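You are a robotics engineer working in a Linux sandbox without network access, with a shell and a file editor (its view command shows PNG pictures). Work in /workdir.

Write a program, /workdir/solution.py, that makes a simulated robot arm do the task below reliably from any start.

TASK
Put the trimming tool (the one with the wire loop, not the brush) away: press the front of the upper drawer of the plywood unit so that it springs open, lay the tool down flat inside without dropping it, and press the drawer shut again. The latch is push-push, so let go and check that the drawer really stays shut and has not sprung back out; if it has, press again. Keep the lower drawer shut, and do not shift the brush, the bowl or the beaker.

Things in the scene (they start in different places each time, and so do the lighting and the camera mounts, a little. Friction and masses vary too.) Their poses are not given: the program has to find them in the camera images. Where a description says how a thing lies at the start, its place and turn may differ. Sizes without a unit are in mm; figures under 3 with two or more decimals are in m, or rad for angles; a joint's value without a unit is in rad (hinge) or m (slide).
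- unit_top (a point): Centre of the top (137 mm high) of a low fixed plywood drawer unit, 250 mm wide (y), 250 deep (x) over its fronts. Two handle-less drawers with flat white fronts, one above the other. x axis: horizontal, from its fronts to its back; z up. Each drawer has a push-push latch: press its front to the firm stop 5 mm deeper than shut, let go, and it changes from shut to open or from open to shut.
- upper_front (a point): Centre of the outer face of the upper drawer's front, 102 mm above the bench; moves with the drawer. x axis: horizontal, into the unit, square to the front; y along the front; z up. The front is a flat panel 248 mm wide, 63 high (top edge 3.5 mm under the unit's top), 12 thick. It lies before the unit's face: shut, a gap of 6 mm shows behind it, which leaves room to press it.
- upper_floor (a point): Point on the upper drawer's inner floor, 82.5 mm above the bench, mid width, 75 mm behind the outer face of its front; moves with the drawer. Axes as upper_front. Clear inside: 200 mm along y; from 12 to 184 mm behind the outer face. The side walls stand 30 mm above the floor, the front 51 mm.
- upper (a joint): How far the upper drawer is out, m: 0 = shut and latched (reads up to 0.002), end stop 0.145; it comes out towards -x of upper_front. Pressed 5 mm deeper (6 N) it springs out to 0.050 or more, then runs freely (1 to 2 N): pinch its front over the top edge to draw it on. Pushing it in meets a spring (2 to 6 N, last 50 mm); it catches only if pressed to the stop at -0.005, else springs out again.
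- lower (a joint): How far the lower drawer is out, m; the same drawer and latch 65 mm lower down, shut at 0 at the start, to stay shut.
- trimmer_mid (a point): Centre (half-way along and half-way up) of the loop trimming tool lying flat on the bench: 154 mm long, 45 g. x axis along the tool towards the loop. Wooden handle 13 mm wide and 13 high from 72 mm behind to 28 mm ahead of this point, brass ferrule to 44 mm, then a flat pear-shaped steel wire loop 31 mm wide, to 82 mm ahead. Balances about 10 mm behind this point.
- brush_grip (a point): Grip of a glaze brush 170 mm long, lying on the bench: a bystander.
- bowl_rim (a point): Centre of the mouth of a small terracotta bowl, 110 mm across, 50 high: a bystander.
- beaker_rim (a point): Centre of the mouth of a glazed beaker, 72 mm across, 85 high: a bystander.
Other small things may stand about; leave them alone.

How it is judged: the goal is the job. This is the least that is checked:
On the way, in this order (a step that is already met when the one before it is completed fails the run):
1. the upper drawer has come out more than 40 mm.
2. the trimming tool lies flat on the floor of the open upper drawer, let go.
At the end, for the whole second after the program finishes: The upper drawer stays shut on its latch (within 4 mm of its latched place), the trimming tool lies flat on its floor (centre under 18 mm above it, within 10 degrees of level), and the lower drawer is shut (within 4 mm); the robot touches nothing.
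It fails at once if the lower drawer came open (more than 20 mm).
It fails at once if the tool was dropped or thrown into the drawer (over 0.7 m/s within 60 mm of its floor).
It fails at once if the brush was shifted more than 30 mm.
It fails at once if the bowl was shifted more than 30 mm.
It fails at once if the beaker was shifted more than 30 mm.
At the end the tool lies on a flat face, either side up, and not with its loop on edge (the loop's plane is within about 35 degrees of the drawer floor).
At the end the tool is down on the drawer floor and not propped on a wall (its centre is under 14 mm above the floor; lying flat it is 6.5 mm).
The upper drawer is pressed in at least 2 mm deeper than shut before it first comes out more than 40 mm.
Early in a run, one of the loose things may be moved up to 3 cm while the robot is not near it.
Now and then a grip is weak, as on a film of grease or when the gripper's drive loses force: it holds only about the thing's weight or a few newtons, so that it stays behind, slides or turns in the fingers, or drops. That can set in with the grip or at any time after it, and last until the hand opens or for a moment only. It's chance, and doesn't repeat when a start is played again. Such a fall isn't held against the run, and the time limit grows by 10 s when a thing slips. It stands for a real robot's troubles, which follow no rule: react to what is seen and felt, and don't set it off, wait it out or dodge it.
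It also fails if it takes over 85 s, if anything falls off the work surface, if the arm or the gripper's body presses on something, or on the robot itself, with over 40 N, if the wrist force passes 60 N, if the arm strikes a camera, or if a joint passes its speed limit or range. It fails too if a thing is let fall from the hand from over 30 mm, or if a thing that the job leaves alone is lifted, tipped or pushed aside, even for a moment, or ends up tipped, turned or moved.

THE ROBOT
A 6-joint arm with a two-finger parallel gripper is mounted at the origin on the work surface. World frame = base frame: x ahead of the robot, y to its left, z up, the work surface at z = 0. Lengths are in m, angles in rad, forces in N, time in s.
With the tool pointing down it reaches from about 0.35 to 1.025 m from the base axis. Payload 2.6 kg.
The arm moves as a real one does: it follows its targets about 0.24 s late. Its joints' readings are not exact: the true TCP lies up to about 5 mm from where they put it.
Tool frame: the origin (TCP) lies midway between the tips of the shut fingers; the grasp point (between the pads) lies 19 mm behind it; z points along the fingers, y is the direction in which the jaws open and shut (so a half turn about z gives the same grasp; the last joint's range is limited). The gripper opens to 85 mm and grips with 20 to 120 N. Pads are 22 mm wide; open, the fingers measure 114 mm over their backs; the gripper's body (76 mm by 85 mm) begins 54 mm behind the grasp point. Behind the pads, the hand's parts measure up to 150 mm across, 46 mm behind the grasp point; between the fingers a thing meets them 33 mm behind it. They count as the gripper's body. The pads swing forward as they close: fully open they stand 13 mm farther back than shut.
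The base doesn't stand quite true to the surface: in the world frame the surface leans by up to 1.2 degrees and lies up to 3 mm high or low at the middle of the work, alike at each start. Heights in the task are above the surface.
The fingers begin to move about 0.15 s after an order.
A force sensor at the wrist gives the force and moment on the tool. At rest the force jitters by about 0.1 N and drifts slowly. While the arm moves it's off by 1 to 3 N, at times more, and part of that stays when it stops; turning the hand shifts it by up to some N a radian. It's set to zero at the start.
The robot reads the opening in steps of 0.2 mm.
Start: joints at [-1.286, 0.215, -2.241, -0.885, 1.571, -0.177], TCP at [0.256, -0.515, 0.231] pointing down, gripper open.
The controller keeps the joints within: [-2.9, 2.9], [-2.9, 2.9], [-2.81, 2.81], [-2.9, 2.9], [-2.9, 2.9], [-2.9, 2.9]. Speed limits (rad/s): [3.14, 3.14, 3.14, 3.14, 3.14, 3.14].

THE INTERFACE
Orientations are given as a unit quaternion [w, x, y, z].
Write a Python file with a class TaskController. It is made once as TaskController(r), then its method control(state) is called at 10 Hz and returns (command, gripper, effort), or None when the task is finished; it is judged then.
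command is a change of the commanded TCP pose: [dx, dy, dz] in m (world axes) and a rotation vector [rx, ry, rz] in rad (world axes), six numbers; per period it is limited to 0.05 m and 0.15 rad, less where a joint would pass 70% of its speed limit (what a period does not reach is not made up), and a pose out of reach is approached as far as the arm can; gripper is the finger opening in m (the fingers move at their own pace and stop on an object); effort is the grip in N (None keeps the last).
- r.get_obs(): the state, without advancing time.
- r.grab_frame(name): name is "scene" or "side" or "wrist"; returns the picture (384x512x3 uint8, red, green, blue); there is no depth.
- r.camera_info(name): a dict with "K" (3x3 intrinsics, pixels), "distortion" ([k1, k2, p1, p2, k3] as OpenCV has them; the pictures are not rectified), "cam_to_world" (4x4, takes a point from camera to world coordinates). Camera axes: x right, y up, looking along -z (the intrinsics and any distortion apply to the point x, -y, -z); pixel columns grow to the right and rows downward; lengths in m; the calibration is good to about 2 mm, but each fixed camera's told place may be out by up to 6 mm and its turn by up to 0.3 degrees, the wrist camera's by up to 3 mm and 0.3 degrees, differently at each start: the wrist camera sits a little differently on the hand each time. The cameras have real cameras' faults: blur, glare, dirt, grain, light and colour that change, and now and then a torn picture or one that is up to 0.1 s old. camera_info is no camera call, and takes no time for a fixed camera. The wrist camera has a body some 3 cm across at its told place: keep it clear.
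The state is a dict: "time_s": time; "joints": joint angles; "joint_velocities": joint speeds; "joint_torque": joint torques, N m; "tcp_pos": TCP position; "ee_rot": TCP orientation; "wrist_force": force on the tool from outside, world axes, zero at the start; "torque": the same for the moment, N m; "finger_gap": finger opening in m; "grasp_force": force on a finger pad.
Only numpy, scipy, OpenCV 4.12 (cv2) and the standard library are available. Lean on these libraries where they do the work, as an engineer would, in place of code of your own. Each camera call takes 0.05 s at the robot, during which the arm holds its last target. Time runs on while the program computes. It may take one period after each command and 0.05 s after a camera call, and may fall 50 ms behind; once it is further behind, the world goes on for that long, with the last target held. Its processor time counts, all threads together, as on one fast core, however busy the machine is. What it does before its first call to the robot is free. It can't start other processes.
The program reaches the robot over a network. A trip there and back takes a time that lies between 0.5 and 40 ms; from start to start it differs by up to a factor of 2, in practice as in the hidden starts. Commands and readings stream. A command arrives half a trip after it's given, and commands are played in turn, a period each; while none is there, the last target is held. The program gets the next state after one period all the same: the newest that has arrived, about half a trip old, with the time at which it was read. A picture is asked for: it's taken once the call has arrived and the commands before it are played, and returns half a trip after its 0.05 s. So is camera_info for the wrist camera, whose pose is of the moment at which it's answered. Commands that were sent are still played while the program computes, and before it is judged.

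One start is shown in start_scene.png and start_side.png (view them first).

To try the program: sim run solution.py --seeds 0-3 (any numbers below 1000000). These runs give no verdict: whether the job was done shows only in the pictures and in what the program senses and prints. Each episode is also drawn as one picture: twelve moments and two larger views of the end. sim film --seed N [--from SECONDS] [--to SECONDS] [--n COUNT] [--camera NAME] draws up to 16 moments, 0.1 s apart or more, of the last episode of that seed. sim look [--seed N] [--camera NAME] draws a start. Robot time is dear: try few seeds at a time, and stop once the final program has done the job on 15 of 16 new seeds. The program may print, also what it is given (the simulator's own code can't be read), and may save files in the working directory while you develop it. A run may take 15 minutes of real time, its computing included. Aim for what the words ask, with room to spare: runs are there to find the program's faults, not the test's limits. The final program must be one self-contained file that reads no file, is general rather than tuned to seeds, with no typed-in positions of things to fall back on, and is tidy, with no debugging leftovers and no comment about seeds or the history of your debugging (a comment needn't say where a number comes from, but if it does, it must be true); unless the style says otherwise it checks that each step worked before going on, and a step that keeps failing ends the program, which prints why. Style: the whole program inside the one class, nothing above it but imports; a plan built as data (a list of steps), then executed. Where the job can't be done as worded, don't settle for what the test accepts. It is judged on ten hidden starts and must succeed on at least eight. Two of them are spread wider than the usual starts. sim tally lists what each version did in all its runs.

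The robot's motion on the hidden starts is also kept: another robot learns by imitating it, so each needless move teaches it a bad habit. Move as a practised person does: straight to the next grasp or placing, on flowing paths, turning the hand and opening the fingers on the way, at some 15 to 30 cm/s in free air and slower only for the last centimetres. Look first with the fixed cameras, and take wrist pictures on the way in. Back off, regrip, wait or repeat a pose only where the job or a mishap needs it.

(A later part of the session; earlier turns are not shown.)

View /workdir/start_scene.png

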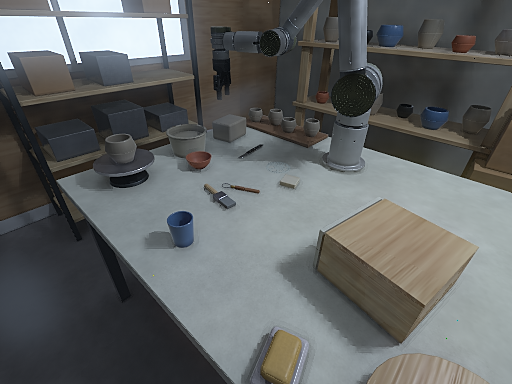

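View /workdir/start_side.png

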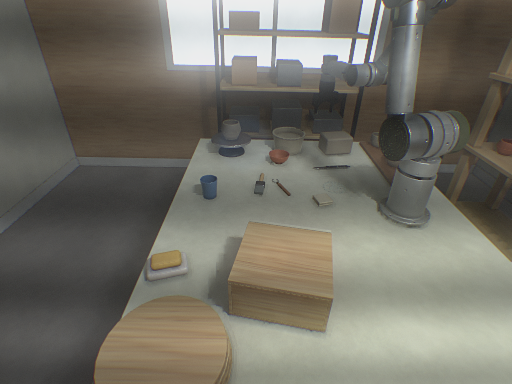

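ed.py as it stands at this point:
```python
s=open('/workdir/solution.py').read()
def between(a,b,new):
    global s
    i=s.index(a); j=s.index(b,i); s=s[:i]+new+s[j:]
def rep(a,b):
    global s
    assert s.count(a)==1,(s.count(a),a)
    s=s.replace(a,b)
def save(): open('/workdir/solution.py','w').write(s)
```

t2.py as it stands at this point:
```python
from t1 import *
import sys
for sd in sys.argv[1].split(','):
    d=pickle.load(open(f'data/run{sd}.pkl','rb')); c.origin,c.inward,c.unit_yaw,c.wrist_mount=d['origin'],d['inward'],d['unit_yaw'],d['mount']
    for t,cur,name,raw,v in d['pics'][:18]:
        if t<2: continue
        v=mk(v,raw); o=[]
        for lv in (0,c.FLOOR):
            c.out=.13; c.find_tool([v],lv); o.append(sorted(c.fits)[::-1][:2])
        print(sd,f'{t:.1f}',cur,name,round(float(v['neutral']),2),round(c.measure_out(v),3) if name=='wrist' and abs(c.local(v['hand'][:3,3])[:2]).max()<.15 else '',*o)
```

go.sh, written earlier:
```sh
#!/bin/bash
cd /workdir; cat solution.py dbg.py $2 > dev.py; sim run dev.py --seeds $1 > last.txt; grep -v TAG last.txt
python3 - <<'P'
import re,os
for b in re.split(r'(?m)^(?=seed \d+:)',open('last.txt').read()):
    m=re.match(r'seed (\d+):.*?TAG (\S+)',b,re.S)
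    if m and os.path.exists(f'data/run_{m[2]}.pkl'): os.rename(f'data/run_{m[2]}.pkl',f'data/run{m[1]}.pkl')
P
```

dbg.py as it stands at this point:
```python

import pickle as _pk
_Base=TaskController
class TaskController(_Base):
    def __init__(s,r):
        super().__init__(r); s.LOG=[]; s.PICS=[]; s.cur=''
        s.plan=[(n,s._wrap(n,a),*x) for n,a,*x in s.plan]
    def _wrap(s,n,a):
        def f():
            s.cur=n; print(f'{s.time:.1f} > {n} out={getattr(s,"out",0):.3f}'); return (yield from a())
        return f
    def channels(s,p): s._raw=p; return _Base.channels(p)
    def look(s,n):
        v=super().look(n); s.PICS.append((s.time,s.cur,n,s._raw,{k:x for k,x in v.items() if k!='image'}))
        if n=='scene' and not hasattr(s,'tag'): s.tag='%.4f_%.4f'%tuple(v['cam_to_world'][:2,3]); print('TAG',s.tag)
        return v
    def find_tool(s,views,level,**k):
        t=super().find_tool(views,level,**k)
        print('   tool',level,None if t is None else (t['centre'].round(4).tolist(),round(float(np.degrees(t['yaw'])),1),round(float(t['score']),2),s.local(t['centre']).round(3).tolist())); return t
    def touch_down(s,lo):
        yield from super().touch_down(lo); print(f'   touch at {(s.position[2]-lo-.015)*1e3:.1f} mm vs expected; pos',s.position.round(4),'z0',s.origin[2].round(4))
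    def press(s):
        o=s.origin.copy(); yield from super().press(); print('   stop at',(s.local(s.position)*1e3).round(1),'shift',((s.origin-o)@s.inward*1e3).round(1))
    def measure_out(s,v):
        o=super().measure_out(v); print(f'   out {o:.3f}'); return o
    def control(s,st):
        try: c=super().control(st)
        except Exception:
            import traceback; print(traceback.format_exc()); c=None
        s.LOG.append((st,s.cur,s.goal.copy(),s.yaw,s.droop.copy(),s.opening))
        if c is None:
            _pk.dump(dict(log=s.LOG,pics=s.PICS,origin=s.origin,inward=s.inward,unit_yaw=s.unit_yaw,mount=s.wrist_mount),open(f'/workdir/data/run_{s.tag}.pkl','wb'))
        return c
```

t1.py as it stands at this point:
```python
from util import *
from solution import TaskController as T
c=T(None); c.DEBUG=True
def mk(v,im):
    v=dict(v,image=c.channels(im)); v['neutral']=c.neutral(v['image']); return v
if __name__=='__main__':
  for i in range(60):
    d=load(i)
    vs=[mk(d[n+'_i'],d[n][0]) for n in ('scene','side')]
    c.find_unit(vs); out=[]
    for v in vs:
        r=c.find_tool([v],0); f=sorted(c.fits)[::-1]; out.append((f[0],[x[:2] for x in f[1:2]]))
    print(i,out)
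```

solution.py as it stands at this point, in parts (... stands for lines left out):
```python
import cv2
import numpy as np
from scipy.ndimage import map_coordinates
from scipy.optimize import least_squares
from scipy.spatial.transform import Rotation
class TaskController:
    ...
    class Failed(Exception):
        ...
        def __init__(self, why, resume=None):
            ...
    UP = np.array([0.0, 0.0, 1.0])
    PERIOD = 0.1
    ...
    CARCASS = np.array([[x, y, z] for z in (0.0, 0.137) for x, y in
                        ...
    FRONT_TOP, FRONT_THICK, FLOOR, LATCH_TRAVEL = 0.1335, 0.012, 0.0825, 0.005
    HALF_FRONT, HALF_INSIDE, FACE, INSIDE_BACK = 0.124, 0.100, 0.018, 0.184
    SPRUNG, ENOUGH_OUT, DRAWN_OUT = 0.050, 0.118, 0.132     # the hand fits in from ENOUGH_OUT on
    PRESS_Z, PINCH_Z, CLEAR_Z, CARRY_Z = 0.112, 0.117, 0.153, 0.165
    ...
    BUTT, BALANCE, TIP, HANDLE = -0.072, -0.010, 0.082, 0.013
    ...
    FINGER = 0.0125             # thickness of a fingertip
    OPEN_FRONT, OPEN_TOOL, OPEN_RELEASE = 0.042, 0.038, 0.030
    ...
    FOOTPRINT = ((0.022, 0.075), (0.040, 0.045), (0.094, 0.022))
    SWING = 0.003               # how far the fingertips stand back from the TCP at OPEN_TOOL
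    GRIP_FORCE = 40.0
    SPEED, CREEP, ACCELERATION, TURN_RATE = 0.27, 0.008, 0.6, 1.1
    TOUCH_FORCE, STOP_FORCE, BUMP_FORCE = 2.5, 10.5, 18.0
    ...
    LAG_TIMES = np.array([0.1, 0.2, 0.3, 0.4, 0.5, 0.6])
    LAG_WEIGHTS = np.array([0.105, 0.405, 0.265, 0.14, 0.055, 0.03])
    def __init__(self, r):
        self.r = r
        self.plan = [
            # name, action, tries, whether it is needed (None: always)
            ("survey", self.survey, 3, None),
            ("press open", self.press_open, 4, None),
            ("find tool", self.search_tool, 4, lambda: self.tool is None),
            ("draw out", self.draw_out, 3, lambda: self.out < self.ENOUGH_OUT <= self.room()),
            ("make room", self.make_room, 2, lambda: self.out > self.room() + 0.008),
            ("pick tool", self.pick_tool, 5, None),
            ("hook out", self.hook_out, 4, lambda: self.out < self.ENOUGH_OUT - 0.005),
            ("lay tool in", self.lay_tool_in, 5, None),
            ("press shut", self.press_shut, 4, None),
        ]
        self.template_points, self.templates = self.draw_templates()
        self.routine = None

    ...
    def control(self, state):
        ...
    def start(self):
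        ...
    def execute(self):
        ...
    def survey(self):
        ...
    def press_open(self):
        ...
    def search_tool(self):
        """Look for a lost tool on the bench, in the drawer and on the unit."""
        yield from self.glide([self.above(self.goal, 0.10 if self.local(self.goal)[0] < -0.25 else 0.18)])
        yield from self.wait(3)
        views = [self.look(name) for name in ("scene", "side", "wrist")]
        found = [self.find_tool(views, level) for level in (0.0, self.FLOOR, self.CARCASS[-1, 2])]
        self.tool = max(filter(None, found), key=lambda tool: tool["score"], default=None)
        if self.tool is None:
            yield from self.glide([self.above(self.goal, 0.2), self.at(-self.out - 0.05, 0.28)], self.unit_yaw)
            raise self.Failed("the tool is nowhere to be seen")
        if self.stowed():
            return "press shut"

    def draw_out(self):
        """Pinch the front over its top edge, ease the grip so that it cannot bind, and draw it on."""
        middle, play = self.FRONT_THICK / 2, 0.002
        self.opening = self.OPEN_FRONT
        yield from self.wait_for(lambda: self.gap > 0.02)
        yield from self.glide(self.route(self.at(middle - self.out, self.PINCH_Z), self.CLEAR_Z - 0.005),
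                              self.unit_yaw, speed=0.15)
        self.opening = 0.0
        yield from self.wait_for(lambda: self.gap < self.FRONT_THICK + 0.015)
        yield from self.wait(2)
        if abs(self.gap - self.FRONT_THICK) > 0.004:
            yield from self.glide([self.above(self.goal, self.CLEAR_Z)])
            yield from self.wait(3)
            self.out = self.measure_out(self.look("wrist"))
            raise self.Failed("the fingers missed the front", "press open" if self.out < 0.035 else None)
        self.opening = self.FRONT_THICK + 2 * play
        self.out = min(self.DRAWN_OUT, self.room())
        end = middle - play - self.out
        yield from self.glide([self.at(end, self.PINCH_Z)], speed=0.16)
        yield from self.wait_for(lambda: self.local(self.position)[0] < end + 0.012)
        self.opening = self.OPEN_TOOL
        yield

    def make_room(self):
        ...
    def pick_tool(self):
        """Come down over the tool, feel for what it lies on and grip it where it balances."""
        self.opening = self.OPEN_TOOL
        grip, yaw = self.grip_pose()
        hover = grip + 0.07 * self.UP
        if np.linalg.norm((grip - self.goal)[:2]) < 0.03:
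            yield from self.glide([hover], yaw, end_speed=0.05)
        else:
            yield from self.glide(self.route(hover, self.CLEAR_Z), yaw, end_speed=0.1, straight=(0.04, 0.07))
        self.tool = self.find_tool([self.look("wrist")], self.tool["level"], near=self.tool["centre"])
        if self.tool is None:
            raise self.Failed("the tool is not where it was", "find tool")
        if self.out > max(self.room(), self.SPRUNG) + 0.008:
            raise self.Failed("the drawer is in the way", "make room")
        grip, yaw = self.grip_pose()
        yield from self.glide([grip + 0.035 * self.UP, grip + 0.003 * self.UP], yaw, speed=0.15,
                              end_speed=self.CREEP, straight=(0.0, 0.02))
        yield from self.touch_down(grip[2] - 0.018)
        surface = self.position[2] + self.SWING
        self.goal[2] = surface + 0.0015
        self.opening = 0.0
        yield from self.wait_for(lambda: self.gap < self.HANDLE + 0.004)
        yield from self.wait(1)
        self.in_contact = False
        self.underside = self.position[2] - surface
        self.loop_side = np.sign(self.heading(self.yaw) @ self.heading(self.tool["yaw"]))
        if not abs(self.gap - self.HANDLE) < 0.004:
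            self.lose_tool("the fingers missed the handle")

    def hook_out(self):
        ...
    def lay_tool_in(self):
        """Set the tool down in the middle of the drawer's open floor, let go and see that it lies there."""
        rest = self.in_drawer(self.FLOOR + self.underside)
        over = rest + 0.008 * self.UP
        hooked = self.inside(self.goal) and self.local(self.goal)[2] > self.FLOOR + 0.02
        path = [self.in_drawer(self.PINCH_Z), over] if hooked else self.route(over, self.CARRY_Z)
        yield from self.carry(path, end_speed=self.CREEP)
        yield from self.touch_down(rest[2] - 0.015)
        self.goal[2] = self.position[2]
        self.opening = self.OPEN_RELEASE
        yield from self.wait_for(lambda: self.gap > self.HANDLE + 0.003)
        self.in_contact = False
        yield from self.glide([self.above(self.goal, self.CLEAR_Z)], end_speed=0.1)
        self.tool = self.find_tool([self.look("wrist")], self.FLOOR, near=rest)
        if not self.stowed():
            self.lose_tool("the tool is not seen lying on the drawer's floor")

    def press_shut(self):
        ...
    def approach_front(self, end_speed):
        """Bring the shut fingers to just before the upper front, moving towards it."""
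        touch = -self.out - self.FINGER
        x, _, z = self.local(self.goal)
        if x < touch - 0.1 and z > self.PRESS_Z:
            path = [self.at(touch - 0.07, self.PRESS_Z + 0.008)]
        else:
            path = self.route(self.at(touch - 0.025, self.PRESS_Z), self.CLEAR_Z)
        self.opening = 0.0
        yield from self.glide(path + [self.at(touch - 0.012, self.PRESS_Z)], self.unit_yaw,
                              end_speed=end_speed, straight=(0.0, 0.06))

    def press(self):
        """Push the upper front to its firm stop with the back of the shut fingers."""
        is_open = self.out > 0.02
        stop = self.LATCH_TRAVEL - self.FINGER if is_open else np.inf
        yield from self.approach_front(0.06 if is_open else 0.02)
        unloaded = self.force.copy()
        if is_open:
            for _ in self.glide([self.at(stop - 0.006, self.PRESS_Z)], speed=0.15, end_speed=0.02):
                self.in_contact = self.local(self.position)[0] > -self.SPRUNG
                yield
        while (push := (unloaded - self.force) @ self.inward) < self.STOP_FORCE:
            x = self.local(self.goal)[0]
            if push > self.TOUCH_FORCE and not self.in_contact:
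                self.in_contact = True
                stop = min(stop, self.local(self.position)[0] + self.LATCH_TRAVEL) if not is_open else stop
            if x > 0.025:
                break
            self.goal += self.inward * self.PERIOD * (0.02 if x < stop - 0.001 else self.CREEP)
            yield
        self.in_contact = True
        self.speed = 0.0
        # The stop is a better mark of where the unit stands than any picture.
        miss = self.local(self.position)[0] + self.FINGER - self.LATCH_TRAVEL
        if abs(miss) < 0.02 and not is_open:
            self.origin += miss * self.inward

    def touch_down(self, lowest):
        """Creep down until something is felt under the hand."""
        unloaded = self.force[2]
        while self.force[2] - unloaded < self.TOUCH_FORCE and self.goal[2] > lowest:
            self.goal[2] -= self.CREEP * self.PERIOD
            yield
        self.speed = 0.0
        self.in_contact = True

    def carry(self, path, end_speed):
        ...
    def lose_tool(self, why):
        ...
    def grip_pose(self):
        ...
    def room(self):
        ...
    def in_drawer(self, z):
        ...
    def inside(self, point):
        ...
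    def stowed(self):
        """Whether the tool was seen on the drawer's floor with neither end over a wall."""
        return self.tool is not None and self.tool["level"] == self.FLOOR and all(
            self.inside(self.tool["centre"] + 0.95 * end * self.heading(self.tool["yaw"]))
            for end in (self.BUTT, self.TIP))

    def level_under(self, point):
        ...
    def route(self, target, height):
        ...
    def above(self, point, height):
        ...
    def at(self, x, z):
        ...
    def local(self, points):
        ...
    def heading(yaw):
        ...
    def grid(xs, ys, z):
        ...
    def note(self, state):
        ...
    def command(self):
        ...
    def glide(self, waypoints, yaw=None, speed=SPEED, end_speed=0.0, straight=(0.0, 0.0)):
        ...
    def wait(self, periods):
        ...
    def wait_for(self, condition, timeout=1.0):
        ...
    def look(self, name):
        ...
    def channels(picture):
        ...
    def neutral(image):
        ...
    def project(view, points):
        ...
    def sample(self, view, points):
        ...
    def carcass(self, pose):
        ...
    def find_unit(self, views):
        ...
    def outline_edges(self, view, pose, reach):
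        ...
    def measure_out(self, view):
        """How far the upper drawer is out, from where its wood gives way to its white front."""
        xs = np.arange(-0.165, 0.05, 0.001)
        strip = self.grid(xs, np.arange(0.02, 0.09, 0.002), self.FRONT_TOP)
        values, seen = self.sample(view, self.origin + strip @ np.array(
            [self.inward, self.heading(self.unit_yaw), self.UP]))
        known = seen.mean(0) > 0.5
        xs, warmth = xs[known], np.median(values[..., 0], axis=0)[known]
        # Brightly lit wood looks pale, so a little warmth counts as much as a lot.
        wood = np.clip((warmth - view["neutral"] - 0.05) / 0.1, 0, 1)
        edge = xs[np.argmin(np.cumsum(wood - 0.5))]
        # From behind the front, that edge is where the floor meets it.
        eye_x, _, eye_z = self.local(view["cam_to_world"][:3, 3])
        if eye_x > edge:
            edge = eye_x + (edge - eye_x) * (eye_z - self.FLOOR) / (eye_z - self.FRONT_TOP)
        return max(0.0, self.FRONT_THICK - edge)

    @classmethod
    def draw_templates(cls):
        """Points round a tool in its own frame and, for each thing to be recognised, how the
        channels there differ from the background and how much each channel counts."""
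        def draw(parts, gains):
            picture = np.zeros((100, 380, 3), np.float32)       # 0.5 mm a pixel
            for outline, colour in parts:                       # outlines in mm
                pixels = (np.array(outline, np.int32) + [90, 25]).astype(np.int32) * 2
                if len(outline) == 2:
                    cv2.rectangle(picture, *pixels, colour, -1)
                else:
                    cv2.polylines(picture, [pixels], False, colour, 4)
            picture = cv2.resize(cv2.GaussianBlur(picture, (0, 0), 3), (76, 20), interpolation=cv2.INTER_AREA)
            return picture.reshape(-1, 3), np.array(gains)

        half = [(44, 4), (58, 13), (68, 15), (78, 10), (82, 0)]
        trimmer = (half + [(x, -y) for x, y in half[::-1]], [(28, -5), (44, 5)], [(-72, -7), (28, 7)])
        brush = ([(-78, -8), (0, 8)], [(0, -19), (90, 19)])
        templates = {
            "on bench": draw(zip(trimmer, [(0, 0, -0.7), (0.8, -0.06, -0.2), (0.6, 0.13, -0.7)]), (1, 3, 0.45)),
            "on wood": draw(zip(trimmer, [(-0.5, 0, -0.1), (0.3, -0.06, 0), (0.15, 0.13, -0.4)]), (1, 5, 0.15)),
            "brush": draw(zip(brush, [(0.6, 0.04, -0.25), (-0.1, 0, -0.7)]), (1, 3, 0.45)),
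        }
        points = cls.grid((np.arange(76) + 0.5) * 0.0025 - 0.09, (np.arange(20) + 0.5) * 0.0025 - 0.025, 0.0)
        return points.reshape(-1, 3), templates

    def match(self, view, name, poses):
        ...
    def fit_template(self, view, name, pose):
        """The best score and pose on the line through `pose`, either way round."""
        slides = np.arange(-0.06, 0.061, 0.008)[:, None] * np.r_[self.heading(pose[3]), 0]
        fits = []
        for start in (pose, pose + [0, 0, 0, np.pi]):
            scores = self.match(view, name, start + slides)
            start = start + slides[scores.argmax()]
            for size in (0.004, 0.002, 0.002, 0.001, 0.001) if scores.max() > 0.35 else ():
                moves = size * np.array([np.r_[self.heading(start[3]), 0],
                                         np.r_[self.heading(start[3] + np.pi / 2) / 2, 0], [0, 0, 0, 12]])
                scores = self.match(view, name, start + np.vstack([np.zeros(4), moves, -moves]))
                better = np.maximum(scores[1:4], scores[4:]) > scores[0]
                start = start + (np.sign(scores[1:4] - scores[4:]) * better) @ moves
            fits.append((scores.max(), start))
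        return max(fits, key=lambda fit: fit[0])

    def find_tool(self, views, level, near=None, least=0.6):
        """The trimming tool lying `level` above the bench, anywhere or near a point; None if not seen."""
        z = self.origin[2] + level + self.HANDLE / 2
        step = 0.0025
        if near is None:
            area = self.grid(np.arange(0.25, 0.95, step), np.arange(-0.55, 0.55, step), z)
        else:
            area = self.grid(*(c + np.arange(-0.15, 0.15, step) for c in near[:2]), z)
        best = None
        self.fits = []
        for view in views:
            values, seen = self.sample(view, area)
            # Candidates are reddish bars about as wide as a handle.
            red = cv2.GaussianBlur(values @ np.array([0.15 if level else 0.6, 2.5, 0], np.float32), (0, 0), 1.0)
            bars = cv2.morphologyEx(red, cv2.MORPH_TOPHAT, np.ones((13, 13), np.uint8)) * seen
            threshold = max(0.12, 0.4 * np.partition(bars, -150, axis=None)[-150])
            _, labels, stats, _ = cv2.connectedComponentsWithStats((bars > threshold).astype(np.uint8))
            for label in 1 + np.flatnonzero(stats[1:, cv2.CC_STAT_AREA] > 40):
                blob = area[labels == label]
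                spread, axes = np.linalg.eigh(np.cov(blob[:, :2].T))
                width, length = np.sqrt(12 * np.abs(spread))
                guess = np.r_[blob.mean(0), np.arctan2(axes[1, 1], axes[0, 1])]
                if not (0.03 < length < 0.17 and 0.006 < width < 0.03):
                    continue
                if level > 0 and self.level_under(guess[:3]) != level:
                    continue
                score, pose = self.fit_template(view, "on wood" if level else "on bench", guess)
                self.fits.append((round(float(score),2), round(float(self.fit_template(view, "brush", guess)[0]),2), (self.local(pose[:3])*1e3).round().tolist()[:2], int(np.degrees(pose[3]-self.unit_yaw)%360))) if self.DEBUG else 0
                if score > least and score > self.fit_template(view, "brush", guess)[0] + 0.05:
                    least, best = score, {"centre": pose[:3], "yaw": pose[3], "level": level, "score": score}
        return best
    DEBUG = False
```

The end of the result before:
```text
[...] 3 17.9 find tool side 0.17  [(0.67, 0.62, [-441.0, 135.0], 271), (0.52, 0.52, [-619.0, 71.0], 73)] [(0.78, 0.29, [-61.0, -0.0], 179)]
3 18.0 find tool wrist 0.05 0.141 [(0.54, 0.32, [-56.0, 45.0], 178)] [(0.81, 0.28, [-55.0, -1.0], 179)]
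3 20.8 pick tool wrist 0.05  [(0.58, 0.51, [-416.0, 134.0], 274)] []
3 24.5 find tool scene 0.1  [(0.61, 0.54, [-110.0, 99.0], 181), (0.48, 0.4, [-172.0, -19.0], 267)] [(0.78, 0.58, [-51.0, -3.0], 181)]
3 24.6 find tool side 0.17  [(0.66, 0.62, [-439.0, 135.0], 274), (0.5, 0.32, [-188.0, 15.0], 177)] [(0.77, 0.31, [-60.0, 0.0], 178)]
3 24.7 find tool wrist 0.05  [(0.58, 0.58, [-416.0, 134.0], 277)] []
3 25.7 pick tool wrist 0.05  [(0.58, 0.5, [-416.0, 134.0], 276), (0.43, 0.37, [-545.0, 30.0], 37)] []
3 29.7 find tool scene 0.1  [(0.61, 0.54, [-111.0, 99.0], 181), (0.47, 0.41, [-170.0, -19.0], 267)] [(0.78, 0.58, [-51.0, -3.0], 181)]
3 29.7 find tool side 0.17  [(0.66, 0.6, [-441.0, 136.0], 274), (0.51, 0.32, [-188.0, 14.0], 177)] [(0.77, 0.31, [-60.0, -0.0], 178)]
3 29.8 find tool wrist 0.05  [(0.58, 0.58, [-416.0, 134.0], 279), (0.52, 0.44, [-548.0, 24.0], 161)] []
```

```bash
cd /workdir; python3 - <<'E'
from ed import *
rep("np.zeros((100, 380, 3)","np.zeros((100, 440, 3)")
rep("pixels = (np.array(outline, np.int32) + [90, 25]).astype(np.int32) * 2","pixels = ((np.array(outline) + [132, 25]) * 2).astype(np.int32)")
rep("(76, 20)","(88, 20)")
rep("(np.arange(76) + 0.5) * 0.0025 - 0.09,","(np.arange(88) + 0.5) * 0.0025 - 0.132,")
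rep("        points = cls.grid((np","        # Centred on the handle, so that a tool is judged on the same patch either way round.\n        points = cls.grid((np")
rep("brush = ([(-78, -8), (0, 8)], [(0, -19), (90, 19)])","brush = ([(-90, -8), (-12, 8)], [(-12, -19), (78, 19)])")
rep("slides = np.arange(-0.06, 0.061, 0.008)[:, None] * np.r_[self.heading(pose[3]), 0]\n        fits = []\n        for start in (pose, pose + [0, 0, 0, np.pi]):\n",
    "fits = []\n        for start in (pose, pose + [0, 0, 0, np.pi]):\n            slides = np.arange(-0.02, 0.085, 0.008)[:, None] * np.r_[self.heading(start[3]), 0]\n")
rep('"""The best score and pose on the line through `pose`, either way round."""','"""The best score and pose for a handle seen at `pose`, either way round."""')
between("        xs = np.arange(-0.165","    @classmethod\n    def draw_templates",'''        xs = np.arange(-0.165, 0.06, 0.001)
        strip = self.grid(xs, np.arange(0.02, 0.09, 0.002), self.FRONT_TOP)
        values, seen = self.sample(view, self.origin + strip @ np.array(
            [self.inward, self.heading(self.unit_yaw), self.UP]))
        known = seen.mean(0) > 0.5
        xs, warmth = xs[known], np.median(values[..., 0], axis=0)[known]
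        # Brightly lit wood looks pale, so the outermost lasting rise in warmth counts, however small.
        for i in range(10, len(xs) - 25):
            if warmth[i + 2:i + 25].min() > max(warmth[i - 10:i - 2].mean(), view["neutral"]) + 0.08:
                edge = xs[i - 2 + np.argmax(np.diff(warmth[i - 2:i + 14]))]
                return max(0.0, self.FRONT_THICK - edge)
        raise self.Failed("the drawer's front is not to be seen")

''')
rep('''                if level > 0 and self.level_under(guess[:3]) != level:
                    continue
''','''                if not self.could_lie(view, guess[:3], level):
                    continue
''')
rep('''    def find_tool(''','''    def could_lie(self, view, point, level):
        """Whether the tool could be lying at this point on this level, in sight of the camera."""
        if level > 0:
            return self.level_under(point) == level
        ray = view["cam_to_world"][:3, 3] - point
        hidden = self.level_under(point + ray * self.FLOOR / ray[2]) > 0
        return not hidden and all(np.linalg.norm(point - other) > 0.05 for other in self.look_alikes)

    def find_tool(''')
rep("        self.routine = None\n","        self.look_alikes = []\n        self.routine = None\n")
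between('''        self.tool = self.find_tool([self.look("wrist")], self.tool["level"]''','''        if self.out > max(self.room()''','''        expected = self.tool
        for _ in range(2):
            self.tool = self.find_tool([self.look("wrist")], expected["level"], expected["centre"], least=0.68)
            if self.tool is not None:
                break
            yield from self.wait(3)
        else:
            if expected["score"] < 0.75:
                self.look_alikes.append(expected["centre"])
            raise self.Failed("the tool is not where it was taken to be", "find tool")
''')
rep("        yield from self.touch_down(rest[2] - 0.015)\n","        yield from self.touch_down(rest[2] - 0.015, firm_above=rest[2] + 0.007)\n")
between("    def touch_down","        self.speed = 0.0\n        self.in_contact = True\n\n    def carry",'''    def touch_down(self, lowest, firm_above=np.inf):
        """Creep down until something is felt; above `firm_above`, firmly enough to level a tilted tool."""
        unloaded = self.force[2]
        while self.goal[2] > lowest:
            if self.force[2] - unloaded > (self.STOP_FORCE if self.position[2] > firm_above else self.TOUCH_FORCE):
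                break
            self.goal[2] -= self.CREEP * self.PERIOD
            yield
''')
rep('''        yield from self.glide([self.above(self.goal, self.CLEAR_Z)], end_speed=0.1)
''','''        top = self.above(self.goal, self.CLEAR_Z)
        yield from self.glide([top, top - 0.025 * self.inward], end_speed=0.15)
''')
rep('''            path = self.route(self.at(touch - 0.025, self.PRESS_Z), self.CLEAR_Z)
''','''            clear = min(touch, -self.SPRUNG - self.FINGER) - 0.025
            path = self.route(self.at(clear, self.PRESS_Z), self.CLEAR_Z)
''')
save()
E
sed -i 's/def touch_down(s,lo):/def touch_down(s,lo,**k):/; s/super().touch_down(lo)/super().touch_down(lo,**k)/; s/def find_tool(s,views,level,\*\*k)/def find_tool(s,views,level,*a,**k)/; s/super().find_tool(views,level,\*\*k)/super().find_tool(views,level,*a,**k)/; s/        if c is None:/        if c is None or np.linalg.norm(st["wrist_force"])>35:/' dbg.py
python3 t1.py | cut -c1-150 | awk 'NR%3==1 || NR==29 || NR==45 || NR==51|| NR==8'; sed -i 's/^    for t,cur/    c.look_alikes=[]\n    for t,cur/' t2.py; python3 t2.py 1,2,3
```

```text
1 6.4 press open scene 0.06  [(0.82, 0.52, [-388.0, 145.0], 303)] []
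1 6.5 press open wrist -0.03 0.048 [] []
1 8.5 draw out wrist -0.03 0.128 [(0.05, 0.2, [-274.0, -45.0], 228), (0.04, 0.12, [-199.0, -9.0], 99)] []
1 10.7 pick tool wrist -0.04  [(0.88, 0.53, [-385.0, 149.0], 305), (0.44, 0.38, [-460.0, 246.0], 144)] []
1 17.5 lay tool in wrist -0.03 0.138 [] [(0.89, 0.44, [-55.0, 1.0], 0)]
1 18.3 find tool scene 0.06  [] [(0.9, 0.36, [-57.0, -3.0], 0)]
1 18.4 find tool side -0.02  [(0.52, 0.82, [-294.0, 296.0], 79), (0.42, 0.28, [-359.0, 72.0], 76)] [(0.8, 0.5, [-58.0, 42.0], 178)]
1 18.5 find tool wrist -0.03 0.138 [] [(0.86, 0.44, [-55.0, 2.0], 359)]
1 19.3 pick tool wrist -0.03 0.138 [] [(0.87, 0.43, [-55.0, 2.0], 359)]
1 23.8 lay tool in wrist -0.03 0.126 [] [(0.82, 0.42, [-45.0, -32.0], 0)]
1 28.3 press shut wrist -0.03 0.0 [(0.1, 0.31, [-214.0, 44.0], 160)] []
2 5.6 press open scene 0.11  [(0.84, 0.66, [-247.0, -180.0], 303), (0.55, 0.78, [-340.0, -52.0], 83)] []
2 5.7 press open wrist 0.07 0.051 [(0.88, 0.62, [-260.0, -178.0], 304), (0.34, 0.61, [-383.0, -44.0], 268)] []
2 7.7 draw out wrist 0.07 0.129 [(0.89, 0.69, [-259.0, -178.0], 304), (0.7, 0.86, [-381.0, -44.0], 90)] []
2 9.6 pick tool wrist 0.07  [(0.77, 0.53, [-258.0, -178.0], 304), (0.55, 0.72, [-337.0, -44.0], 93)] []
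2 13.1 find tool scene 0.12  [(0.82, 0.65, [-243.0, -175.0], 309), (0.49, 0.69, [-346.0, -52.0], 80)] []
2 13.2 find tool side -0.03  [(0.68, 0.53, [-227.0, -167.0], 126), (0.67, 0.61, [-387.0, -53.0], 270)] []
2 13.3 find tool wrist 0.06  [(0.79, 0.52, [-254.0, -174.0], 309), (0.52, 0.73, [-365.0, -44.0], 93)] []
2 14.4 pick tool wrist 0.07  [(0.8, 0.57, [-254.0, -174.0], 309), (0.58, 0.72, [-338.0, -43.0], 94)] []
2 21.2 lay tool in wrist 0.07 0.113 [] [(0.82, 0.51, [-52.0, 5.0], 359)]
2 22.0 find tool scene 0.12  [(0.5, 0.72, [-344.0, -52.0], 81), (0.47, 0.35, [-627.0, -151.0], 242)] [(0.65, 0.48, [-38.0, -1.0], 0)]
2 22.0 find tool side -0.03  [(0.54, 0.47, [-388.0, -57.0], 276), (0.25, 0.27, [-647.0, -360.0], 255)] [(0.76, 0.38, [-41.0, -4.0], 358)]
2 22.1 find tool wrist 0.07 0.118 [(0.63, 0.84, [-407.0, -46.0], 269)] [(0.82, 0.29, [-52.0, 4.0], 359)]
2 27.1 press shut wrist 0.07 0.002 [(0.69, 0.86, [-408.0, -44.0], 269)] []
3 6.2 press open scene 0.1  [(0.89, 0.54, [-306.0, -44.0], 266), (0.55, 0.47, [-252.0, 296.0], 216)] [(0.27, 0.28, [-106.0, 104.0], 34)]
3 6.3 press open wrist 0.05 0.049 [(0.88, 0.6, [-309.0, -43.0], 267)] []
3 8.3 draw out wrist 0.05 0.129 [(0.88, 0.55, [-308.0, -42.0], 267)] []
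3 10.7 pick tool wrist 0.05  [(0.83, 0.58, [-309.0, -40.0], 267)] []
3 17.0 lay tool in wrist 0.06 0.12 [] [(0.73, 0.33, [-56.0, 0.0], 179)]
3 17.8 find tool scene 0.1  [(0.56, 0.46, [-274.0, 286.0], 213), (0.34, 0.34, [-244.0, 356.0], 211)] [(0.67, 0.49, [-51.0, -47.0], 0)]
3 17.9 find tool side 0.17  [(0.66, 0.63, [-441.0, 135.0], 271), (0.52, 0.41, [-637.0, 76.0], 73)] [(0.67, 0.27, [-61.0, 2.0], 181)]
3 18.0 find tool wrist 0.05 0.125 [] [(0.69, 0.25, [-55.0, -1.0], 179)]
3 20.8 pick tool wrist 0.05  [(0.57, 0.53, [-416.0, 134.0], 275)] []
3 24.5 find tool scene 0.1  [(0.47, 0.38, [297.0, -232.0], 347), (0.47, 0.38, [-585.0, 85.0], 43)] [(0.66, 0.5, [-51.0, -47.0], 0)]
3 24.6 find tool side 0.17  [(0.65, 0.63, [-439.0, 135.0], 272), (0.44, 0.16, [-67.0, 288.0], 279)] [(0.65, 0.28, [-61.0, 1.0], 181)]
3 24.7 find tool wrist 0.05  [(0.55, 0.59, [-416.0, 134.0], 277)] []
3 25.7 pick tool wrist 0.05  [(0.57, 0.52, [-415.0, 134.0], 277), (0.5, 0.42, [-576.0, 70.0], 224)] []
3 29.7 find tool scene 0.1  [(0.47, 0.38, [298.0, -230.0], 348), (0.47, 0.38, [-607.0, 110.0], 223)] [(0.66, 0.51, [-51.0, -47.0], 0)]
3 29.7 find tool side 0.17  [(0.64, 0.61, [-441.0, 136.0], 272), (0.45, 0.16, [-65.0, 288.0], 278)] [(0.64, 0.28, [-61.0, 1.0], 181)]
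3 29.8 find tool wrist 0.05  [(0.57, 0.48, [-564.0, -18.0], 335), (0.55, 0.59, [-417.0, 134.0], 279)] []
Traceback (most recent call last):
  File "/workdir/t1.py", line 12, in <module>
    r=c.find_tool([v],0); f=sorted(c.fits)[::-1]; out.append((f[0],[x[:2] for x in f[1:2]]))
  File "/workdir/solution.py", line 687, in find_tool
    if not self.could_lie(view, guess[:3], level):
           ~~~~~~~~~~~~~~^^^^^^^^^^^^^^^^^^^^^^^^
  File "/workdir/solution.py", line 660, in could_lie
    hidden = self.level_under(point + ray * self.FLOOR / ray[2]) > 0
             ~~~~~~~~~~~~~~~~^^^^^^^^^^^^^^^^^^^^^^^^^^^^^^^^^^^
  File "/workdir/solution.py", line 361, in level_under
    if abs(y) > self.HALF_FRONT or not -self.out < x < self.CARCASS[:, 0].max():
                                        ^^^^^^^^
AttributeError: 'TaskController' object has no attribute 'out'
```

```bash
cd /workdir; python3 - <<'E'
from ed import *
between('''        views = [self.look(name) for name in ("scene", "side", "wrist")]''','''    def draw_out''','''        for cameras in (["wrist"], ["scene", "side"]):
            views = [self.look(name) for name in cameras]
            found = [self.find_tool(views, level) for level in (0.0, self.FLOOR, self.CARCASS[-1, 2])]
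            self.tool = max(filter(None, found), key=lambda tool: tool["score"], default=None)
            if self.tool is not None:
                return "press shut" if self.stowed() else None
        yield from self.glide([self.above(self.goal, 0.2), self.at(-self.out - 0.05, 0.26)], self.unit_yaw)
        raise self.Failed("the tool is nowhere to be seen")

''')
rep('''expected["level"], expected["centre"], least=0.68)''','''expected["level"], expected["centre"])''')
rep('''        if self.out > max(self.room()''','''        if self.stowed():
            return "press shut"
        if self.out > max(self.room()''')
rep('''self.tool["level"] == self.FLOOR and all(''','''self.tool["close"] and self.tool["level"] == self.FLOOR and all(''')
rep("Whether the tool was seen on the drawer's floor","Whether the wrist camera saw the tool on the drawer's floor")
rep("near=None, least=0.6):","near=None, least=0.55):")
rep('''                if score > least and score > self.fit_template(view, "brush", guess)[0] + 0.05:
                    least, best = score, {"centre": pose[:3], "yaw": pose[3], "level": level, "score": score}
''','''                close = "hand" in view
                if score < least or (close and level == 0 and score < 0.67):
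                    continue
                if score > self.fit_template(view, "brush", guess)[0] + 0.05:
                    least = score
                    best = {"centre": pose[:3], "yaw": pose[3], "level": level, "score": score, "close": close}
''')
save()
E
sed -i 's/c.DEBUG=True/c.DEBUG=True; c.out=0/' t1.py; python3 t1.py | cut -c1-150 | awk 'NR%4==1 || NR==29 || NR==45 || NR==51|| NR==8';  ./go.sh 0,3,4,30
```

```text
0 [((0.88, 0.56, [-179.0, -328.0], 194), [(0.58, 0.74)]), ((0.82, 0.54, [-166.0, -328.0], 194), [(0.61, 0.84)])]
4 [((0.91, 0.57, [-249.0, -160.0], 43), [(0.5, 0.78)]), ((0.81, 0.52, [-238.0, -164.0], 44), [(0.56, 0.72)])]
7 [((0.8, 0.66, [-305.0, -90.0], 169), [(0.6, 0.79)]), ((0.83, 0.52, [-302.0, -97.0], 168), [(0.61, 0.83)])]
8 [((0.81, 0.51, [-462.0, 177.0], 110), [(0.53, 0.75)]), ((0.82, 0.49, [-472.0, 189.0], 110), [(0.54, 0.82)])]
12 [((0.49, 0.78, [-386.0, -83.0], 87), [(0.44, 0.36)]), ((0.75, 0.65, [-213.0, -335.0], 5), [(0.51, 0.79)])]
16 [((0.85, 0.55, [-247.0, -102.0], 176), []), ((0.79, 0.51, [-264.0, -101.0], 174), [(0.53, 0.79)])]
20 [((0.89, 0.56, [-370.0, 248.0], 18), [(0.51, 0.74)]), ((0.76, 0.47, [-371.0, 243.0], 19), [(0.5, 0.8)])]
24 [((0.89, 0.6, [-534.0, -165.0], 51), [(0.49, 0.75)]), ((0.82, 0.55, [-545.0, -167.0], 52), [(0.54, 0.8)])]
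28 [((0.66, 0.48, [-149.0, -53.0], 129), [(0.48, 0.32)]), ((0.44, 0.34, [-583.0, -189.0], 96), [(0.41, 0.73)])]
32 [((0.78, 0.54, [-421.0, 69.0], 319), [(0.49, 0.67)]), ((0.78, 0.55, [-414.0, 62.0], 320), [(0.52, 0.8)])]
36 [((0.76, 0.62, [-406.0, -169.0], 348), [(0.5, 0.81)]), ((0.71, 0.6, [-419.0, -139.0], 167), [(0.54, 0.81)])]
40 [((0.9, 0.58, [-293.0, -2.0], 26), [(0.55, 0.67)]), ((0.79, 0.46, [-299.0, 5.0], 26), [(0.47, 0.83)])]
44 [((0.65, 0.5, [-138.0, 46.0], 129), [(0.45, 0.43)]), ((0.34, 0.48, [-191.0, 187.0], 83), [(0.29, 0.23)])]
48 [((0.77, 0.55, [-548.0, 36.0], 351), [(0.47, 0.61)]), ((0.74, 0.5, [-546.0, 34.0], 349), [(0.55, 0.81)])]
50 [((0.89, 0.56, [-245.0, 194.0], 73), [(0.47, 0.39)]), ((0.84, 0.47, [-249.0, 195.0], 74), [(0.5, 0.79)])]
52 [((0.89, 0.58, [-343.0, -272.0], 116), [(0.48, 0.39)]), ((0.87, 0.52, [-351.0, -276.0], 116), [(0.56, 0.8)])]
56 [((0.89, 0.52, [-247.0, 11.0], 200), [(0.56, 0.77)]), ((0.81, 0.52, [-245.0, 14.0], 200), [(0.63, 0.8)])]
seed 0: ran (35.65 s, 0.17 s of it while the program computed)
  peaks (forces smoothed over 0.04 s; joint_speed as a share of its limit): {'wrist_N': 28.28, 'joint_speed': 0.23}
  printed:
    0.0 > survey out=0.000
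       tool 0.0 ([0.7053, -0.0282, 0.0058], 178.9, 0.87, [-0.18, -0.327, 0.007])
    0.5 > press open out=0.000
       stop at [ -7.5  -0.2 110.5] shift -1.0
       out 0.051
       tool 0.0 ([0.708, -0.0447, 0.0058], 178.8, 0.87, [-0.194, -0.334, 0.007])
    6.3 > draw out out=0.051
    8.5 > pick tool out=0.132
       tool 0.0 ([0.7113, -0.0437, 0.0058], -179.8, 0.86, [-0.192, -0.337, 0.007])
       touch at 1.0 mm vs expected; pos [ 0.723  -0.0429 -0.0027] z0 -0.0007
    12.9 > lay tool in out=0.132
       touch at -3.0 mm vs expected; pos [0.4354 0.1795 0.0774] z0 -0.0007
       tool 0.0825 ([0.4235, 0.1737, 0.0883], 164.5, 0.7, [-0.06, -0.001, 0.089])
    18.5 > press shut out=0.132
       stop at [ -7.4  -0.3 111.9] shift 0.0
    22.8 s, press shut: the drawer's front is not to be seen
    22.8 > press shut out=0.132
       stop at [ -7.5   0.7 110.5] shift 0.0
       out 0.055
    27.2 s, press shut: the drawer has sprung back out
    27.2 > press shut out=0.055
       stop at [ -7.4  -1.4 112. ] shift 0.0
    30.7 s, press shut: the drawer's front is not to be seen
    30.7 > press shut out=0.055
       stop at [ -7.5   0.5 110.8] shift 0.0
       out 0.055
    34.3 s, press shut: the drawer has sprung back out
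    Giving up: 'press shut' failed 4 times.
seed 3: ran (23.1 s, 0.21 s of it while the program computed)
  peaks (forces smoothed over 0.04 s; joint_speed as a share of its limit): {'wrist_N': 16.23, 'joint_speed': 0.43}
  printed:
    0.0 > survey out=0.000
       tool 0.0 ([0.5973, -0.1543, 0.0035], 268.8, 0.89, [-0.295, -0.024, 0.006])
    0.5 > press open out=0.000
       stop at [ -7.5   0.2 109.8] shift 0.8
       out 0.049
       tool 0.0 ([0.618, -0.1639, 0.0035], 269.3, 0.89, [-0.306, -0.044, 0.006])
    6.3 > draw out out=0.049
    8.6 > pick tool out=0.132
       tool 0.0 ([0.6147, -0.1662, 0.0035], 270.1, 0.83, [-0.308, -0.041, 0.006])
       touch at 2.6 mm vs expected; pos [ 0.6149 -0.1562 -0.0034] z0 -0.003
    12.7 > lay tool in out=0.132
       touch at 1.4 mm vs expected; pos [0.5731 0.0932 0.0795] z0 -0.003
       tool 0.0825 ([0.5654, 0.0831, 0.086], -177.9, 0.71, [-0.057, -0.002, 0.089])
    17.5 > press shut out=0.132
       stop at [ -7.5   1.9 110.3] shift 0.0
       out 0.000
    Done after 21.8 s: the tool is in the drawer and the drawer stays shut.
seed 4: ran (23.57 s, 0.18 s of it while the program computed)
  peaks (forces smoothed over 0.04 s; joint_speed as a share of its limit): {'wrist_N': 23.54, 'joint_speed': 0.41}
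  printed:
    0.0 > survey out=0.000
       tool 0.0 ([0.5927, -0.0765, 0.0063], 30.5, 0.9, [-0.249, -0.16, 0.006])
    0.5 > press open out=0.000
       stop at [ -7.5   0.4 109.8] shift -1.3
       out 0.050
       tool 0.0 ([0.6102, -0.0855, 0.0063], 30.9, 0.9, [-0.253, -0.179, 0.006])
    6.3 > draw out out=0.050
    8.5 > pick tool out=0.132
       tool 0.0 ([0.6159, -0.0828, 0.0063], 29.6, 0.85, [-0.249, -0.184, 0.006])
       touch at -0.6 mm vs expected; pos [ 0.6079 -0.0862 -0.0038] z0 -0.0002
    12.6 > lay tool in out=0.132
       touch at -3.4 mm vs expected; pos [0.4747 0.154  0.0776] z0 -0.0002
       tool 0.0825 ([0.4824, 0.1439, 0.0888], 346.8, 0.82, [-0.059, -0.002, 0.089])
    18.0 > press shut out=0.132
       stop at [ -7.4  -0.9 111.4] shift 0.0
       out 0.003
    Done after 22.3 s: the tool is in the drawer and the drawer stays shut.
seed 30: ran (21.09 s, 0.2 s of it while the program computed)
  peaks (forces smoothed over 0.04 s; joint_speed as a share of its limit): {'wrist_N': 27.14, 'joint_speed': 0.25}
  printed:
    0.0 > survey out=0.000
       tool 0.0 ([0.5469, -0.0353, 0.0046], 348.6, 0.89, [-0.154, -0.051, 0.006])
    0.4 > press open out=0.000
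       stop at [ -7.5  -0.7 110.7] shift -5.3
       out 0.051
       tool 0.0 ([0.5581, -0.0319, 0.0046], 348.6, 0.86, [-0.146, -0.062, 0.006])
    5.7 > pick tool out=0.051
       tool 0.0 ([0.5591, -0.033, 0.0046], 349.0, 0.79, [-0.147, -0.063, 0.006])
       touch at 0.2 mm vs expected; pos [ 0.5492 -0.0303 -0.0047] z0 -0.0019
    9.1 > hook out out=0.051
    12.0 > lay tool in out=0.132
       touch at -1.2 mm vs expected; pos [0.4808 0.0593 0.0782] z0 -0.0019
       tool 0.0825 ([0.4902, 0.0519, 0.0871], 3.7, 0.81, [-0.059, 0.001, 0.089])
    15.5 > press shut out=0.132
       stop at [ -7.4   2.5 111.3] shift 0.0
       out 0.002
    Done after 19.8 s: the tool is in the drawer and the drawer stays shut.
seed 0 drawn, picture: /workdir/pics/film_76_0.png
seed 3 drawn, picture: /workdir/pics/film_76_3.png
seed 4 drawn, picture: /workdir/pics/film_76_4.png
seed 30 drawn, picture: /workdir/pics/film_76_30.png
4 run
```

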